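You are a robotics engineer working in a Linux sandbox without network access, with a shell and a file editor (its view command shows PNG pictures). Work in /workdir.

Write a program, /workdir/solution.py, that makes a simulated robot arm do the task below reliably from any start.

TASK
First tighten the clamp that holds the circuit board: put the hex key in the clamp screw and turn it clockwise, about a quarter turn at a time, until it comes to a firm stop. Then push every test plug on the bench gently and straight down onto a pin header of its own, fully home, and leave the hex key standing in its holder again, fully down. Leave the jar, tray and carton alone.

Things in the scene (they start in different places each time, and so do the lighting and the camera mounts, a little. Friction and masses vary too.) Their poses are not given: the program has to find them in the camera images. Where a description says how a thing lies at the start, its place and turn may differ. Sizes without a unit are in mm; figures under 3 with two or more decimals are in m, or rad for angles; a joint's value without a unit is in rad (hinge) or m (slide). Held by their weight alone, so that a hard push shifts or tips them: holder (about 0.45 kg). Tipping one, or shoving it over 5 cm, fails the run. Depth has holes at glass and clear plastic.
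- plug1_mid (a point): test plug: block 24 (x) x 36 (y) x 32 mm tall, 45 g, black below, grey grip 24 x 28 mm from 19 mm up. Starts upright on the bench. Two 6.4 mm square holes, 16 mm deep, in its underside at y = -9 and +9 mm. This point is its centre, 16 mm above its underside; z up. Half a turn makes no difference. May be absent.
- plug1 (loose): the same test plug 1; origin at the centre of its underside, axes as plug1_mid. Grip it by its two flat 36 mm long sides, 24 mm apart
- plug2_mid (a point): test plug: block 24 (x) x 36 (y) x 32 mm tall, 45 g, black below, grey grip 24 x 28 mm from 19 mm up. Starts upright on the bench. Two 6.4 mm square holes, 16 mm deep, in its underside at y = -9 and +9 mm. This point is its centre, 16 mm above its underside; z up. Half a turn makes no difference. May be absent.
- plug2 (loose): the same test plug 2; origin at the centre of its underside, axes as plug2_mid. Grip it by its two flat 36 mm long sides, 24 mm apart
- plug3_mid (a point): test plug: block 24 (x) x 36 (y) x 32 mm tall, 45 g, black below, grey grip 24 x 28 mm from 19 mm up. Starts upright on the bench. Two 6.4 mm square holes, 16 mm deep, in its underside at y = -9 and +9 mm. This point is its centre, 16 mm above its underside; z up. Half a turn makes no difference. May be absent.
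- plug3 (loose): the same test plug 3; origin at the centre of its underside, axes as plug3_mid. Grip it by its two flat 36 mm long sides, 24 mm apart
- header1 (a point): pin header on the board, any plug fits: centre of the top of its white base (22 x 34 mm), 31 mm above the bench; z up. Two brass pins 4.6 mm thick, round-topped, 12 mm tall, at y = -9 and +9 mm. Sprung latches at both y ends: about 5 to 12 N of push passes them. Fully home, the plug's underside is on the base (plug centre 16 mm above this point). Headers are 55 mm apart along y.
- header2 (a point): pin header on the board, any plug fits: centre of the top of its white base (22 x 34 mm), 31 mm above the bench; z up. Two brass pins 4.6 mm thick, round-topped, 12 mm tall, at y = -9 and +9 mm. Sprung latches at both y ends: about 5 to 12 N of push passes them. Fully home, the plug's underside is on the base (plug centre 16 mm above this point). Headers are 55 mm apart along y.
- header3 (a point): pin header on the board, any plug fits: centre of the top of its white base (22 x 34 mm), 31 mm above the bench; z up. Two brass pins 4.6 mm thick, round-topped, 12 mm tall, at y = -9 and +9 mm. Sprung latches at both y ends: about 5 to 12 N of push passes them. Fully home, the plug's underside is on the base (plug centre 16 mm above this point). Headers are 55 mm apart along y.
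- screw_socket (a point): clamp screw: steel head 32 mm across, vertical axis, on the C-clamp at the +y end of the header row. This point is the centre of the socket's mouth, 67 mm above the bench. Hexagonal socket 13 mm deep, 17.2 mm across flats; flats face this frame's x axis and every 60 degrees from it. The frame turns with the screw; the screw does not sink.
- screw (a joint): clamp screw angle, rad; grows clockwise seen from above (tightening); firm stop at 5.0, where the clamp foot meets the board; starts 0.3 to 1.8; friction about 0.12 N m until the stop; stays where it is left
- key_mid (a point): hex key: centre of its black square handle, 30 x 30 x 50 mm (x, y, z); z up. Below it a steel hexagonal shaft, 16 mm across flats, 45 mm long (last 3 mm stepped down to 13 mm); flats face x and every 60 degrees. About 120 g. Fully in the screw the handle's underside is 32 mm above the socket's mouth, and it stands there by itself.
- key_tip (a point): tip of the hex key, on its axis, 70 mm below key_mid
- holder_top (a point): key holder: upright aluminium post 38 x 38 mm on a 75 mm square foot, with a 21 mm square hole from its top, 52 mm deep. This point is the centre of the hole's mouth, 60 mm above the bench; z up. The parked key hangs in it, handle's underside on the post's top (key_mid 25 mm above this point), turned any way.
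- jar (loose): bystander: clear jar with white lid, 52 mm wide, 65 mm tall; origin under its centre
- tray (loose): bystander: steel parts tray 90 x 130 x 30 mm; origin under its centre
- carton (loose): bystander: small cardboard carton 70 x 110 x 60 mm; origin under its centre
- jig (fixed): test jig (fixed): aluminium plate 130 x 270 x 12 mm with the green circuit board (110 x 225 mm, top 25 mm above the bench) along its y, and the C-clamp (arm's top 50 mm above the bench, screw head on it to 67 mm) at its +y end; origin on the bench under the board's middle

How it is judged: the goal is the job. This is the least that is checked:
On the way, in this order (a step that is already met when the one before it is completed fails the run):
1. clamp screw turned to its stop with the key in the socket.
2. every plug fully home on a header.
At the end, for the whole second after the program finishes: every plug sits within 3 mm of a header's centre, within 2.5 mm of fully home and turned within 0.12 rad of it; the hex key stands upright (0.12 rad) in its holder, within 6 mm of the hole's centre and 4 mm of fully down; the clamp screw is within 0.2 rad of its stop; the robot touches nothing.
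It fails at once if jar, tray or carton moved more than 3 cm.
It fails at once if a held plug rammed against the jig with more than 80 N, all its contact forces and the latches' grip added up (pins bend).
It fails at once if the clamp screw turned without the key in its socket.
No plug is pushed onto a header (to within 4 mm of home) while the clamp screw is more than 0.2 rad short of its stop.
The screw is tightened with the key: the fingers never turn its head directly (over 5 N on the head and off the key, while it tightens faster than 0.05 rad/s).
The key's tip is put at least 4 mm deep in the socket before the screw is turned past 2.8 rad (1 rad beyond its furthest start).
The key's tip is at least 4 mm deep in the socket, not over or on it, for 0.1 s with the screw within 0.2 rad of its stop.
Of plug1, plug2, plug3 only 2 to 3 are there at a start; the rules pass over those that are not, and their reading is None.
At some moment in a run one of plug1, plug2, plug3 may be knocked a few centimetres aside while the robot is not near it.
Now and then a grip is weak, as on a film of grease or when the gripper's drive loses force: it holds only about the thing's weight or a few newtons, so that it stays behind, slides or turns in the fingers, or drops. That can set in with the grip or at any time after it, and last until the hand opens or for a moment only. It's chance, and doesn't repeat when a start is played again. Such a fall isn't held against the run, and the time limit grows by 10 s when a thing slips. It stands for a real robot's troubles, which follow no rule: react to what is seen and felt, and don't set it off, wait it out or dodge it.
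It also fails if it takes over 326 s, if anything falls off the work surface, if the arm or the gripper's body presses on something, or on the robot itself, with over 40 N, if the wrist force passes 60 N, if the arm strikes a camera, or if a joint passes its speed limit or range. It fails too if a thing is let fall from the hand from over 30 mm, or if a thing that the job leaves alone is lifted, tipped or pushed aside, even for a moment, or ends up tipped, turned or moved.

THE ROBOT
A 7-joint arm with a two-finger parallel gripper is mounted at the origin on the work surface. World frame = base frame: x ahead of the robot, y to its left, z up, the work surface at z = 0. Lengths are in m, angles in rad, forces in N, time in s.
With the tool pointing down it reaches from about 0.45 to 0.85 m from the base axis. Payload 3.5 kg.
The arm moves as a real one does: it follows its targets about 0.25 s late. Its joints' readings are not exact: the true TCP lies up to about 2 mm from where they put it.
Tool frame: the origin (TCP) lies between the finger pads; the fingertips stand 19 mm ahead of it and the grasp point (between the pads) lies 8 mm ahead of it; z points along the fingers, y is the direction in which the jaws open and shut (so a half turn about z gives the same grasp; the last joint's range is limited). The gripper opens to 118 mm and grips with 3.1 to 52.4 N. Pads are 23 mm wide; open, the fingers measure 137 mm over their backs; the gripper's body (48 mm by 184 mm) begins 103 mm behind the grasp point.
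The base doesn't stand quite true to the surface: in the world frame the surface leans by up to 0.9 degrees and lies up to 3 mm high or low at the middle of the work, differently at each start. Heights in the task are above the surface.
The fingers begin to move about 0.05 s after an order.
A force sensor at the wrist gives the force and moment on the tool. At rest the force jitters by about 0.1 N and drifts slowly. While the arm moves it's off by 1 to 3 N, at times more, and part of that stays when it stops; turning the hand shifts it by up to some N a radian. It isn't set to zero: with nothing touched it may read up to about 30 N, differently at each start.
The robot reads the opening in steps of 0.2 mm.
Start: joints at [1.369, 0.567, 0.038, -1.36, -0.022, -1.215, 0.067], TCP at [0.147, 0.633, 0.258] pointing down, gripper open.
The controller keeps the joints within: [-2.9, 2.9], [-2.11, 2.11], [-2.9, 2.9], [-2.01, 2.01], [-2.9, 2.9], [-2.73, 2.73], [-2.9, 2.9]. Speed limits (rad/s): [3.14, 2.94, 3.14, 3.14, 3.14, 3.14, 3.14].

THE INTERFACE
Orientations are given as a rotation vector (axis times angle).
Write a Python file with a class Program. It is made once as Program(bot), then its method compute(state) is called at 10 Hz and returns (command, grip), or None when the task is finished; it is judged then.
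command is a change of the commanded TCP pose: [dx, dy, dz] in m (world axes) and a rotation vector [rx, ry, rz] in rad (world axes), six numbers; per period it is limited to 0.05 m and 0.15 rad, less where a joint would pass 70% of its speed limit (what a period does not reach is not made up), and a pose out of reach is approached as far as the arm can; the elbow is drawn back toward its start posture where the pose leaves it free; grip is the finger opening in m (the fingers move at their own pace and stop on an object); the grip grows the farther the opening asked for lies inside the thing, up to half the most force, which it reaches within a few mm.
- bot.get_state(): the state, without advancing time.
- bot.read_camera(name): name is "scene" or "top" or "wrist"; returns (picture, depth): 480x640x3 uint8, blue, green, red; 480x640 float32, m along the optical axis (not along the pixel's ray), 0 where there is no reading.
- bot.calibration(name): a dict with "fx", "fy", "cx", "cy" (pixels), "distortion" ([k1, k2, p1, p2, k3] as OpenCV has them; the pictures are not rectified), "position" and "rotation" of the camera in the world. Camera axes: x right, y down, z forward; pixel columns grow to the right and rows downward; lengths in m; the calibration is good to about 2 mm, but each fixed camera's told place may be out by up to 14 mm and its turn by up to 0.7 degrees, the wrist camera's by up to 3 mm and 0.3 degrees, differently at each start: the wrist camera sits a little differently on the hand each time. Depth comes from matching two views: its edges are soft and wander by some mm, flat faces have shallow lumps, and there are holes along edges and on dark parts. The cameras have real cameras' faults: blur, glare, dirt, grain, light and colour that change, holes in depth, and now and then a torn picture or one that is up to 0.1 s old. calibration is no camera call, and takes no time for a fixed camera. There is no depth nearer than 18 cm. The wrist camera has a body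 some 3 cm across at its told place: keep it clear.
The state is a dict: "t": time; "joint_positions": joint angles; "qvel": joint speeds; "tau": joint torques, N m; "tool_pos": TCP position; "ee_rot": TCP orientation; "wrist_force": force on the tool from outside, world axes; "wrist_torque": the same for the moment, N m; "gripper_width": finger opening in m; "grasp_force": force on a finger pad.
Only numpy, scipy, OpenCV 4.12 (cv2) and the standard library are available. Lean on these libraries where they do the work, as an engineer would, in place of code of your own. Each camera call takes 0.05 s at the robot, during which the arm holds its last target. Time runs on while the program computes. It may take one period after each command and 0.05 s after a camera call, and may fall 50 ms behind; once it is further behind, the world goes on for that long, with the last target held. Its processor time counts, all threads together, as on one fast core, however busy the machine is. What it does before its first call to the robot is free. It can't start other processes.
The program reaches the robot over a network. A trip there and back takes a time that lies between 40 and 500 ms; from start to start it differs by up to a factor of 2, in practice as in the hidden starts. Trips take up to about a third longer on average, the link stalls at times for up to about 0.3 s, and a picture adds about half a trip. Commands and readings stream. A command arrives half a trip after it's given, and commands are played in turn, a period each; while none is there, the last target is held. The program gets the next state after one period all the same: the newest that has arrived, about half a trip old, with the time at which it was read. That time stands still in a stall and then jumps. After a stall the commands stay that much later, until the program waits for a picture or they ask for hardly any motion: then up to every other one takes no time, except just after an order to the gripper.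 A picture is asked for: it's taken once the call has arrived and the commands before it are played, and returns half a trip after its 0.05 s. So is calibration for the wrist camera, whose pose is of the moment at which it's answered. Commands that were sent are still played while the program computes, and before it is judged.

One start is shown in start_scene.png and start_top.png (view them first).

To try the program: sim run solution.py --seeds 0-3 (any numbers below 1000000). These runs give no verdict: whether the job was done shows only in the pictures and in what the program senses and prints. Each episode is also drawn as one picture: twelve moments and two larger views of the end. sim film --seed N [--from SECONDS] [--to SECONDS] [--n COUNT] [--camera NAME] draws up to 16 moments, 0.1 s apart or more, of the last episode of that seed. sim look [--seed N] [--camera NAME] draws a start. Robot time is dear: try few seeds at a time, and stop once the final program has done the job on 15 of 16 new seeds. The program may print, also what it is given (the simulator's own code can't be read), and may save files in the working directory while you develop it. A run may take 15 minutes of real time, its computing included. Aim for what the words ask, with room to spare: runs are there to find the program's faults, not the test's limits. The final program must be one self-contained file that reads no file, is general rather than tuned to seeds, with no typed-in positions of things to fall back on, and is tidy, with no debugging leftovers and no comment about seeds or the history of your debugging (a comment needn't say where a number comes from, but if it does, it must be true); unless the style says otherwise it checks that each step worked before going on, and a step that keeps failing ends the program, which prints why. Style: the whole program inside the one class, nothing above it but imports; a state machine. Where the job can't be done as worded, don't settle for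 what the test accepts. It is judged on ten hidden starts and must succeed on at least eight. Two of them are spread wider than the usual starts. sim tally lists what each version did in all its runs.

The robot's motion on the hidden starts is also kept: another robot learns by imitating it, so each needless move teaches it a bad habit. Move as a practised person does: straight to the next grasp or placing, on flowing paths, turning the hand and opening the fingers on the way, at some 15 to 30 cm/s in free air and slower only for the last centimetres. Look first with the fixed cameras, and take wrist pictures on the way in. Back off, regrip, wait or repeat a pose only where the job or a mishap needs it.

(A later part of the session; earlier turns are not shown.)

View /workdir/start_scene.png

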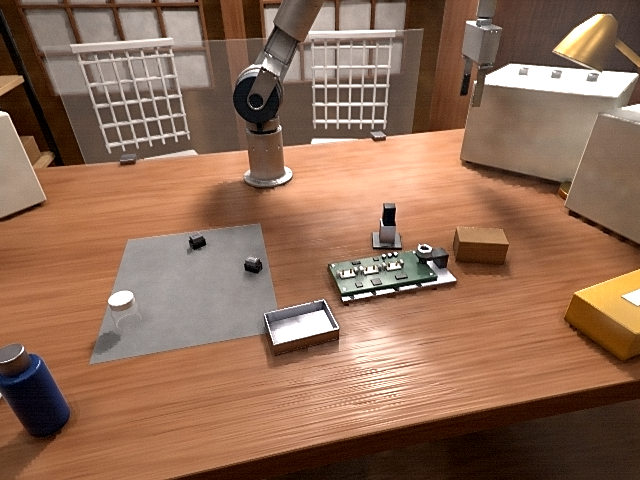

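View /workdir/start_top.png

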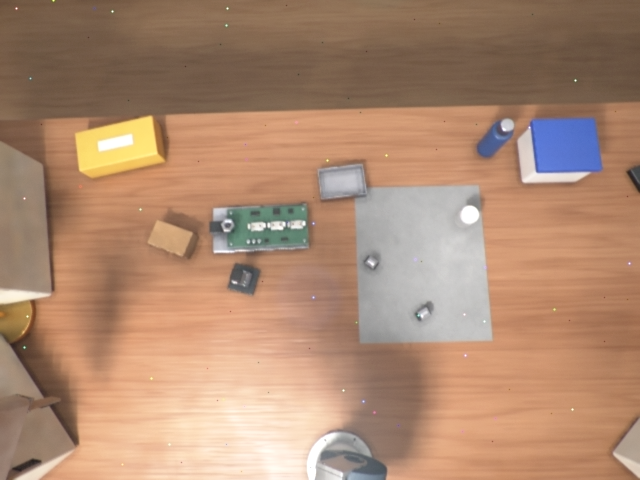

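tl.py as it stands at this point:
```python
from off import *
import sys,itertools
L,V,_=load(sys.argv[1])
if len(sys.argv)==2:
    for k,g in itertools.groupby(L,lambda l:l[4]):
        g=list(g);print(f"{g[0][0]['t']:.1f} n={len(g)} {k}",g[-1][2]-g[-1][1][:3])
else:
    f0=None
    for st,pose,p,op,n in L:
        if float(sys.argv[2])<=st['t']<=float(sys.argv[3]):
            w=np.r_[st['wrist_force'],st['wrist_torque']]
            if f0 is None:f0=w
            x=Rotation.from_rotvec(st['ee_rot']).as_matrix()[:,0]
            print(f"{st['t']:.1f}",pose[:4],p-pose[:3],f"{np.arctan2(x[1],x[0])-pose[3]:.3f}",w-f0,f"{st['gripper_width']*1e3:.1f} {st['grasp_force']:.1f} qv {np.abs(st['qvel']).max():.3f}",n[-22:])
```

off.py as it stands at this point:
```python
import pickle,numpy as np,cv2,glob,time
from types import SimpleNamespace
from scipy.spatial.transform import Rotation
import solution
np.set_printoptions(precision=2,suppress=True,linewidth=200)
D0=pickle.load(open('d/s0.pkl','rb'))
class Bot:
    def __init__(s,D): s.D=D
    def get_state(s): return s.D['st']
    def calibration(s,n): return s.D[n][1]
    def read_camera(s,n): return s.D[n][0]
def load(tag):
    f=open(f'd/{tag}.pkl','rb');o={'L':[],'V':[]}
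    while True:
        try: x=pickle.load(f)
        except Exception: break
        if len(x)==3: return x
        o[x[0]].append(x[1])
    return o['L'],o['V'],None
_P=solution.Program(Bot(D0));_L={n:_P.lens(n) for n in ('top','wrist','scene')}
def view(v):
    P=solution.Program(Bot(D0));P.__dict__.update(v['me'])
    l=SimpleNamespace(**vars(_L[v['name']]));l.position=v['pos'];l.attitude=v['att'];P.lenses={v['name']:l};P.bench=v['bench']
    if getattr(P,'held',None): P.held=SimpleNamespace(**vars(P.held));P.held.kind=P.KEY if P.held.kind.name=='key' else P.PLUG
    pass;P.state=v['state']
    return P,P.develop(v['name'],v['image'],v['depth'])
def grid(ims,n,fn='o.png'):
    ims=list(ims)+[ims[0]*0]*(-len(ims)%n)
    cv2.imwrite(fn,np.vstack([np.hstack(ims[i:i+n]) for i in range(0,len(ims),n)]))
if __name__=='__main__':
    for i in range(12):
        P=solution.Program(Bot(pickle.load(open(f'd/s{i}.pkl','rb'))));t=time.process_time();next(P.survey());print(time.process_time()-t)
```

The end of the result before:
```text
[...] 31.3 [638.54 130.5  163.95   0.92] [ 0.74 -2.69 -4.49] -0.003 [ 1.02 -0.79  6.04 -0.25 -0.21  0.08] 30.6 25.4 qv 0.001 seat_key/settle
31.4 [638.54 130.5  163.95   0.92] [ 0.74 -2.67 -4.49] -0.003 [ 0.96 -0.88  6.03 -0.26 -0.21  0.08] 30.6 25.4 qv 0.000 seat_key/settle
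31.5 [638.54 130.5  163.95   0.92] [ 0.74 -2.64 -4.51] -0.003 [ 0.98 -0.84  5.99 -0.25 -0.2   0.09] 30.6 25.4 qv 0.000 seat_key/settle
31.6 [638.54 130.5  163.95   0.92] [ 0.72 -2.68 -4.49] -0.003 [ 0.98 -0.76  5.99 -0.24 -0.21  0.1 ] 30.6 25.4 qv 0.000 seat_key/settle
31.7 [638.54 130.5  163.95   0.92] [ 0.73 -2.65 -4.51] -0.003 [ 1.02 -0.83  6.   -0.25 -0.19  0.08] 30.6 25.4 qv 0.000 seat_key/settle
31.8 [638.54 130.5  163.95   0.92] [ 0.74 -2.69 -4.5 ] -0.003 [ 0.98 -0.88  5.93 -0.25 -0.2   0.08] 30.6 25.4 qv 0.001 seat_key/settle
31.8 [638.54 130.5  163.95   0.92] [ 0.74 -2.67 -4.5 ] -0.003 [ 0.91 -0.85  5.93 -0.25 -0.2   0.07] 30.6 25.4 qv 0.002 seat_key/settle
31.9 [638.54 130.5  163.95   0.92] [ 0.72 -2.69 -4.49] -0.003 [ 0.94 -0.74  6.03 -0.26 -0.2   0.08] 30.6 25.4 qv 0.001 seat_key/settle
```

View /workdir/o_h_3.png

```bash
cd /workdir && python3 tl.py h_3 3 7.2 | cut -c1-150;  python3 tl.py h_3 18.2 21.3 | cut -c1-150; python3 - <<'E'
from off import *
import debug_version as dv,solution
solution.Program=dv.Program
L,V,_=load('h_3')
v=[v for v in V if v['where'].startswith('fetch_key')][0]
P,w=view(v); k=P.find_loose(w,P.KEY,P.key,90); print(k.origin,k.attitude.as_rotvec(),w.plane, w.position, w.hand[0])
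cv2.imwrite('o.png',np.hstack([v['image'],cv2.applyColorMap(np.clip(np.nan_to_num(w.height)*2,0,255).astype(np.uint8),cv2.COLORMAP_JET)]))
E
```

View /workdir/o.png

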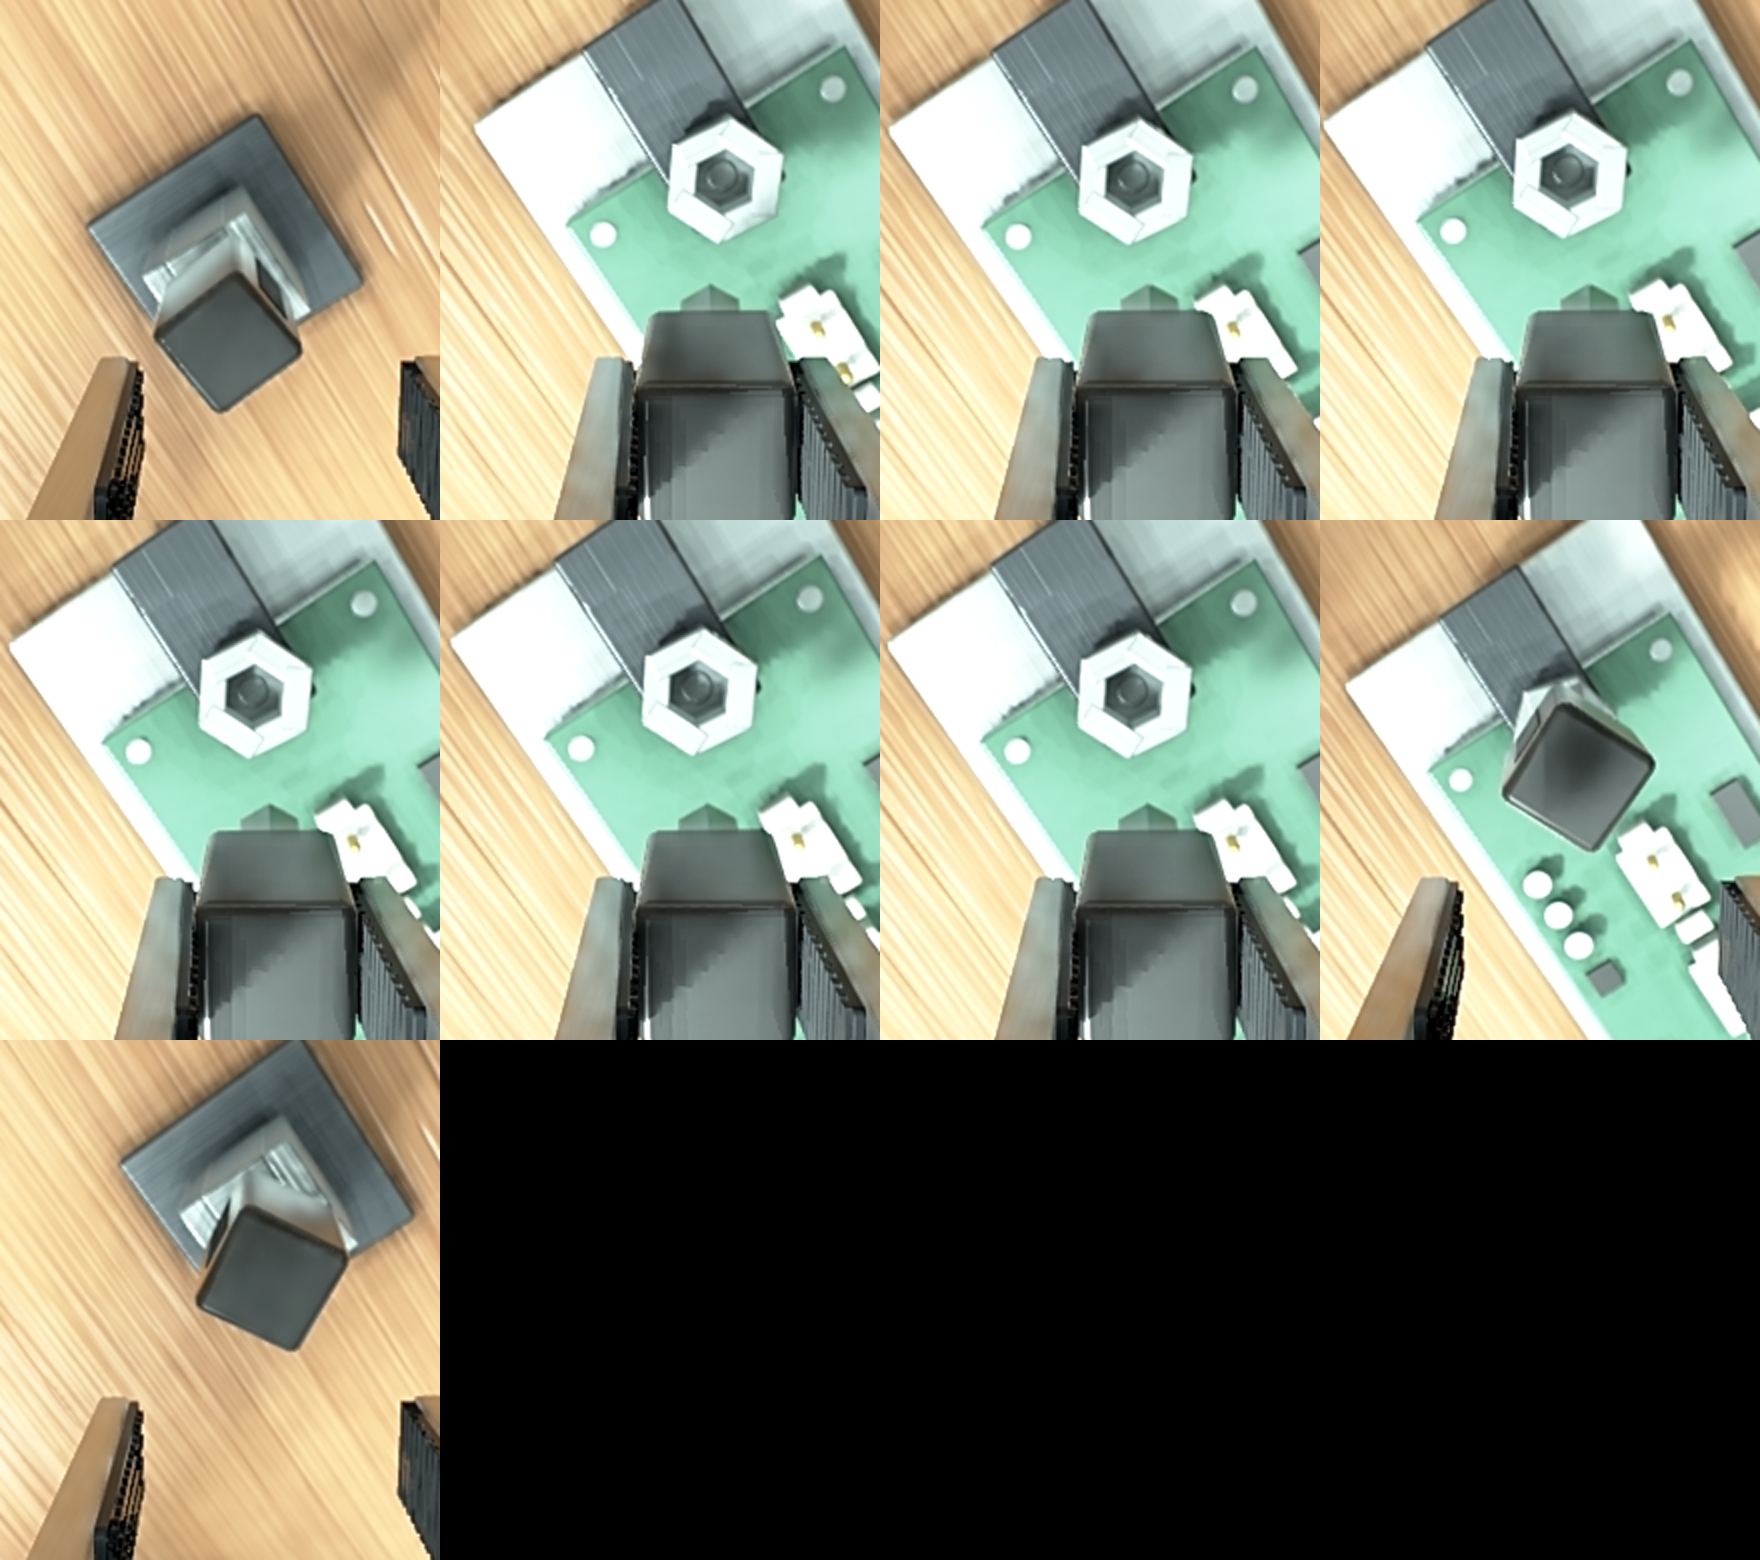

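```text
3.0 [366.01 258.74 172.     1.02] [-0.16  9.17  2.93] 0.007 [0. 0. 0. 0. 0. 0.] 54.0 0.0 qv 0.093 for/look/resync/settle
3.1 [366.01 258.74 172.     1.02] [0.04 4.52 1.74] 0.004 [ 0.43  0.31 -0.37  0.02  0.01 -0.01] 54.0 0.0 qv 0.047 for/look/resync/settle
3.5 [364.05 258.61 174.29   1.06] [0.41 0.3  2.54] -0.039 [0.21 0.84 0.36 0.04 0.01 0.01] 54.0 0.0 qv 0.003 fetch_key/pick/glide
3.8 [363.29 259.38 170.72   1.14] [ 1.27 -0.84  6.1 ] -0.119 [ 0.29  0.95  0.41  0.04 -0.    0.01] 54.0 0.0 qv 0.001 fetch_key/pick/glide
3.9 [362.14 260.53 165.38   1.26] [ 2.42 -2.04 11.44] -0.240 [ 0.23  1.    0.33  0.04 -0.    0.  ] 54.0 0.0 qv 0.003 fetch_key/pick/glide
4.0 [360.99 261.68 160.04   1.38] [ 3.89 -3.66 16.77] -0.355 [-0.07  0.89  0.73  0.05  0.02 -0.  ] 54.0 0.0 qv 0.129 fetch_key/pick/glide
4.1 [359.84 262.82 154.69   1.5 ] [ 6.12 -6.15 22.05] -0.458 [ 0.13  0.45  0.71  0.01 -0.01 -0.01] 54.0 0.0 qv 0.331 fetch_key/pick/glide
4.2 [358.78 263.52 147.39   1.59] [ 6.53 -5.26 28.23] -0.492 [ 0.63  0.52  1.34  0.09 -0.01 -0.03] 54.0 0.0 qv 0.632 fetch_key/pick/glide
4.3 [357.86 263.66 137.55   1.64] [ 6.11 -4.81 35.38] -0.465 [ 0.38  1.68  1.43  0.07  0.02 -0.03] 54.0 0.0 qv 0.822 fetch_key/pick/glide
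4.4 [357.11 263.26 125.82   1.65] [ 5.87 -3.3  42.19] -0.363 [ 1.51  0.96  0.3   0.09  0.03 -0.04] 54.0 0.0 qv 0.943 fetch_key/pick/glide
4.5 [356.55 262.85 116.34   1.65] [ 5.39 -1.84 46.57] -0.258 [-0.32  0.08  0.07  0.12  0.04 -0.07] 54.0 0.0 qv 0.905 fetch_key/pick/glide
4.6 [356.2  262.59 110.36   1.65] [ 4.88 -0.62 46.53] -0.165 [ 1.34  1.55 -0.01  0.13  0.06 -0.08] 54.0 0.0 qv 0.780 fetch_key/pick/glide
4.7 [356.07 262.49 108.04   1.65] [ 4.36 -0.08 41.04] -0.093 [ 0.65  3.    0.39  0.17  0.11 -0.09] 54.0 0.0 qv 0.586 fetch_key/pick/glide
4.8 [356.02 262.45 107.23   1.65] [ 4.42  0.05 32.14] -0.045 [ 0.59  0.6   1.11  0.16  0.06 -0.1 ] 54.0 0.0 qv 0.414 fetch_key/pick/glide
4.9 [356.02 262.45 107.23   1.65] [ 3.5   0.06 22.25] -0.023 [-0.49  1.28 -0.12  0.14  0.09 -0.1 ] 54.0 0.0 qv 0.293 fetch_key/pick/settle
5.0 [356.02 262.45 107.23   1.65] [ 2.94 -0.59 14.49] -0.014 [-0.27  0.63  0.05  0.14  0.09 -0.1 ] 54.0 0.0 qv 0.203 fetch_key/pick/settle
5.1 [356.02 262.45 107.23   1.65] [ 1.76 -0.61  7.6 ] -0.007 [-0.26  0.99  0.48  0.15  0.08 -0.1 ] 54.0 0.0 qv 0.116 fetch_key/pick/settle
5.2 [356.02 262.45 107.23   1.65] [ 0.92 -0.13  4.04] -0.002 [-0.1   1.72  0.88  0.17  0.07 -0.1 ] 54.0 0.0 qv 0.061 fetch_key/pick/settle
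5.3 [356.02 262.45 107.23   1.65] [0.53 0.24 2.42] -0.000 [ 0.01  0.9   0.58  0.16  0.08 -0.1 ] 54.0 0.0 qv 0.030 fetch_key/pick/close
5.3 [356.02 262.45 107.93   1.65] [0.36 0.36 1.08] 0.001 [-0.08  0.68  0.51  0.18  0.07 -0.1 ] 54.0 0.0 qv 0.015 fetch_key/pick/close
5.5 [356.02 262.45 108.63   1.65] [ 0.27  0.4  -0.09] 0.001 [-0.14  0.64  0.61  0.16  0.07 -0.1 ] 54.0 0.0 qv 0.007 fetch_key/pick/close
5.6 [356.02 262.45 109.33   1.65] [ 0.23  0.35 -1.  ] 0.001 [-0.05  0.81  0.65  0.16  0.07 -0.1 ] 41.3 0.0 qv 0.005 fetch_key/pick/close
5.7 [356.02 262.45 112.66   1.65] [ 0.25  0.31 -4.38] 0.001 [-1.04  1.37  4.95  0.18  0.27 -0.11] 30.8 25.2 qv 0.003 key/carry/travel/glide
5.8 [356.02 262.45 119.33   1.65] [  0.25   0.32 -11.05] 0.001 [-0.67  1.44  4.32  0.18  0.19 -0.11] 30.8 25.2 qv 0.002 key/carry/travel/glide
5.9 [356.02 262.45 129.33   1.65] [  0.25   0.35 -21.03] 0.001 [-0.41  1.41  3.35  0.2   0.15 -0.1 ] 30.8 25.2 qv 0.002 key/carry/travel/glide
6.0 [356.02 262.45 139.33   1.65] [  0.25   0.27 -31.01] 0.001 [-0.51  1.48  2.28  0.26  0.12 -0.09] 30.8 25.2 qv 0.004 key/carry/travel/glide
6.1 [356.02 262.45 149.33   1.65] [ -1.08  -0.72 -40.49] 0.001 [-0.37  1.27 -0.56  0.14  0.04 -0.1 ] 30.8 25.2 qv 0.110 key/carry/travel/glide
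6.2 [356.02 262.45 159.33   1.65] [ -3.03  -1.85 -46.6 ] -0.000 [-0.05  1.1  -1.14  0.17 -0.08 -0.1 ] 30.8 25.2 qv 0.182 key/carry/travel/glide
6.3 [360.45 261.41 167.55   1.64] [ -7.09  -0.04 -46.47] 0.009 [ 0.1   0.48 -0.81  0.16  0.07 -0.1 ] 30.8 25.2 qv 0.209 key/carry/travel/glide
6.4 [372.86 258.22 172.59   1.61] [-18.23   3.83 -41.55] 0.040 [ 0.08  1.41 -1.05  0.17  0.05 -0.09] 30.8 25.2 qv 0.228 key/carry/travel/glide
6.5 [393.3  252.07 174.45   1.56] [-38.07  10.28 -33.34] 0.090 [-0.94  1.96  0.22  0.16  0.07 -0.09] 30.8 25.2 qv 0.243 key/carry/travel/glide
6.6 [417.3  243.41 174.9    1.5 ] [-61.37  19.05 -23.91] 0.146 [-0.85  1.19 -0.19  0.16  0.09 -0.1 ] 30.8 25.2 qv 0.241 key/carry/travel/glide
6.7 [441.24 233.16 175.34   1.44] [-83.09  29.38 -16.  ] 0.200 [-0.76  0.12  0.31  0.14  0.1  -0.1 ] 30.8 25.2 qv 0.226 key/carry/travel/glide
6.8 [465.03 221.31 175.79   1.39] [-101.41   41.35   -9.66] 0.245 [-0.37  1.68 -0.63  0.19  0.14 -0.09] 30.8 25.2 qv 0.229 key/carry/travel/glide
6.9 [488.57 207.87 176.23   1.33] [-108.48   50.9    -2.24] 0.266 [-0.68  1.05  0.04  0.18  0.11 -0.09] 30.8 25.2 qv 0.322 key/carry/travel/glide
7.0 [511.78 192.84 176.68   1.27] [-113.73   59.4     0.09] 0.283 [-0.02  0.42 -0.69  0.14  0.09 -0.08] 30.8 25.2 qv 0.361 key/carry/travel/glide
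7.1 [534.57 176.21 177.12   1.22] [-114.61   67.07    0.94] 0.291 [ 0.05  1.39  1.37  0.14  0.05 -0.07] 30.8 25.2 qv 0.389 key/carry/travel/glide
7.2 [556.83 158.01 177.57   1.16] [-112.27   74.39    1.31] 0.288 [ 0.45 -0.58  0.48  0.15  0.05 -0.06] 30.8 25.2 qv 0.404 key/carry/travel/glide
18.2 [639.77 128.08 157.59   0.92] [ 0.11 -0.    1.97] 0.000 [0. 0. 0. 0. 0. 0.] 30.8 25.2 qv 0.002 seat_key/hold
18.4 [639.77 128.08 157.59   0.92] [0.11 0.01 1.93] -0.000 [-0.18  0.02  0.98 -0.02  0.01  0.01] 30.8 25.2 qv 0.002 seat_key/hold
18.5 [639.77 128.08 158.92   0.92] [0.14 0.06 0.56] -0.000 [-0.15 -0.03  1.84 -0.03  0.05  0.01] 30.8 25.2 qv 0.002 seat_key/glide
18.6 [639.77 128.08 161.08   0.92] [ 0.17  0.06 -1.59] -0.000 [-0.28 -0.2   2.44 -0.05  0.07 -0.  ] 30.8 25.2 qv 0.003 seat_key/glide
18.7 [639.77 128.08 163.23   0.92] [ 0.2   0.07 -3.75] 0.000 [-0.48  0.26  3.02  0.05  0.15 -0.  ] 30.8 25.2 qv 0.004 seat_key/glide
18.8 [639.77 128.08 164.06   0.92] [ 0.2   0.08 -4.59] 0.000 [-0.41  0.25  3.21  0.02  0.13 -0.  ] 30.8 25.2 qv 0.002 seat_key/glide
18.9 [639.77 128.08 164.06   0.92] [ 0.21  0.13 -4.58] 0.000 [-0.28  0.16  3.17 -0.02  0.11 -0.01] 30.8 25.2 qv 0.002 seat_key/settle
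18.9 [639.77 128.08 164.06   0.92] [ 0.25  0.14 -4.6 ] 0.001 [-0.35  0.04  3.15 -0.08  0.1  -0.01] 30.8 25.2 qv 0.003 seat_key/settle
19.0 [639.77 128.08 164.06   0.92] [ 0.25  0.23 -4.59] 0.001 [-0.15 -0.13  3.03 -0.14  0.08 -0.  ] 30.8 25.2 qv 0.004 seat_key/settle
19.1 [639.77 128.08 164.06   0.92] [ 0.16  0.08 -4.61] 0.001 [-0.53 -0.1   3.27 -0.01  0.08  0.  ] 30.8 25.2 qv 0.026 seat_key/settle
19.2 [639.77 128.08 164.06   0.92] [-0.26 -0.17 -4.62] 0.000 [ 0.41  0.11  2.54 -0.05 -0.14  0.02] 30.8 25.3 qv 0.009 seat_key/settle
19.4 [639.77 128.08 164.06   0.92] [-0.4  -0.28 -4.62] 0.000 [ 1.28 -0.32  2.24 -0.08 -0.27  0.01] 30.8 25.3 qv 0.004 seat_key/settle
19.5 [639.77 128.08 164.06   0.92] [-0.46 -0.3  -4.61] 0.000 [ 1.27 -0.23  2.48 -0.08 -0.34  0.02] 30.8 25.4 qv 0.002 seat_key/settle
19.6 [639.77 128.08 164.06   0.92] [-0.5  -0.32 -4.64] 0.000 [ 1.42 -0.28  2.64 -0.11 -0.36  0.01] 30.8 25.4 qv 0.001 seat_key/settle
19.7 [639.77 128.08 164.06   0.92] [-0.47 -0.35 -4.59] 0.001 [ 1.06  0.    2.2  -0.02 -0.3   0.01] 30.8 25.4 qv 0.004 seat_key/settle
19.8 [639.77 128.08 164.06   0.92] [-0.49 -0.36 -4.62] 0.001 [ 1.01 -0.11  2.35 -0.04 -0.31  0.01] 30.8 25.4 qv 0.001 seat_key/settle
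19.9 [639.77 128.08 164.06   0.92] [-0.48 -0.32 -4.65] 0.001 [ 1.04 -0.11  2.36 -0.05 -0.31  0.01] 30.8 25.4 qv 0.002 seat_key/settle
19.9 [639.77 128.08 164.06   0.92] [-0.48 -0.29 -4.61] 0.001 [ 1.18 -0.22  2.32 -0.08 -0.3   0.01] 30.8 25.4 qv 0.001 seat_key/settle
20.0 [639.77 128.08 164.06   0.92] [-0.47 -0.31 -4.63] 0.001 [ 1.23 -0.07  2.42 -0.09 -0.31  0.  ] 30.8 25.4 qv 0.001 seat_key/settle
20.2 [639.77 128.08 164.06   0.92] [-0.45 -0.25 -4.62] 0.001 [ 1.26 -0.32  2.59 -0.12 -0.31  0.01] 30.8 25.4 qv 0.002 seat_key/settle
20.3 [639.77 128.08 164.06   0.92] [-0.47 -0.19 -4.65] 0.001 [ 1.24 -0.29  2.41 -0.13 -0.33  0.02] 30.8 25.4 qv 0.002 seat_key/settle
20.4 [639.77 128.08 164.06   0.92] [-0.43 -0.21 -4.62] 0.001 [ 1.22 -0.42  2.42 -0.16 -0.32  0.  ] 30.8 25.4 qv 0.002 seat_key/settle
20.4 [639.77 128.08 164.06   0.92] [-0.42 -0.17 -4.62] 0.001 [ 1.32 -0.35  2.63 -0.17 -0.33  0.  ] 30.8 25.4 qv 0.001 seat_key/settle
20.6 [639.77 128.08 164.06   0.92] [-0.42 -0.16 -4.63] 0.001 [ 1.33 -0.46  2.46 -0.19 -0.32  0.01] 30.8 25.4 qv 0.002 seat_key/settle
20.7 [639.46 128.43 163.89   0.92] [-0.12 -0.52 -4.46] 0.001 [ 1.28 -0.6   2.29 -0.2  -0.32  0.01] 30.8 25.4 qv 0.001 seat_key/glide
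20.8 [639.16 128.78 163.73   0.92] [ 0.23 -1.   -4.29] 0.001 [ 0.74  0.08  3.17  0.03 -0.17  0.02] 30.8 25.3 qv 0.004 seat_key/glide
20.9 [638.85 129.13 163.56   0.92] [ 0.56 -1.34 -4.16] 0.001 [ 0.77  0.19  3.68  0.02 -0.16 -0.  ] 30.8 25.3 qv 0.002 seat_key/glide
21.0 [638.85 129.13 163.56   0.92] [ 0.55 -1.31 -4.16] 0.001 [ 0.71  0.26  3.82  0.02 -0.15  0.  ] 30.8 25.3 qv 0.001 seat_key/line_up
21.1 [638.85 129.13 163.56   0.92] [ 0.58 -1.34 -4.16] 0.001 [ 0.74  0.16  3.77  0.   -0.17 -0.01] 30.8 25.3 qv 0.001 seat_key/line_up
21.1 [638.85 129.13 163.56   0.92] [ 0.56 -1.31 -4.17] 0.000 [ 0.84  0.19  3.99  0.01 -0.16  0.01] 30.8 25.3 qv 0.005 seat_key/line_up
21.3 [638.85 129.13 163.56   0.92] [ 0.56 -1.3  -4.16] -0.000 [ 0.66  0.08  3.81  0.02 -0.17  0.01] 30.8 25.3 qv 0.005 seat_key/line_up
loose key 3048 0.9885321100917431 0.13430717334397496 0.0 14.545484291559184 [-21.04 -15.09]
[356.46 262.41  19.23] [0.   0.   0.08] [-0.01 -0.    8.69] [397.03 328.85 334.41] [366.04 259.43 172.76]
```

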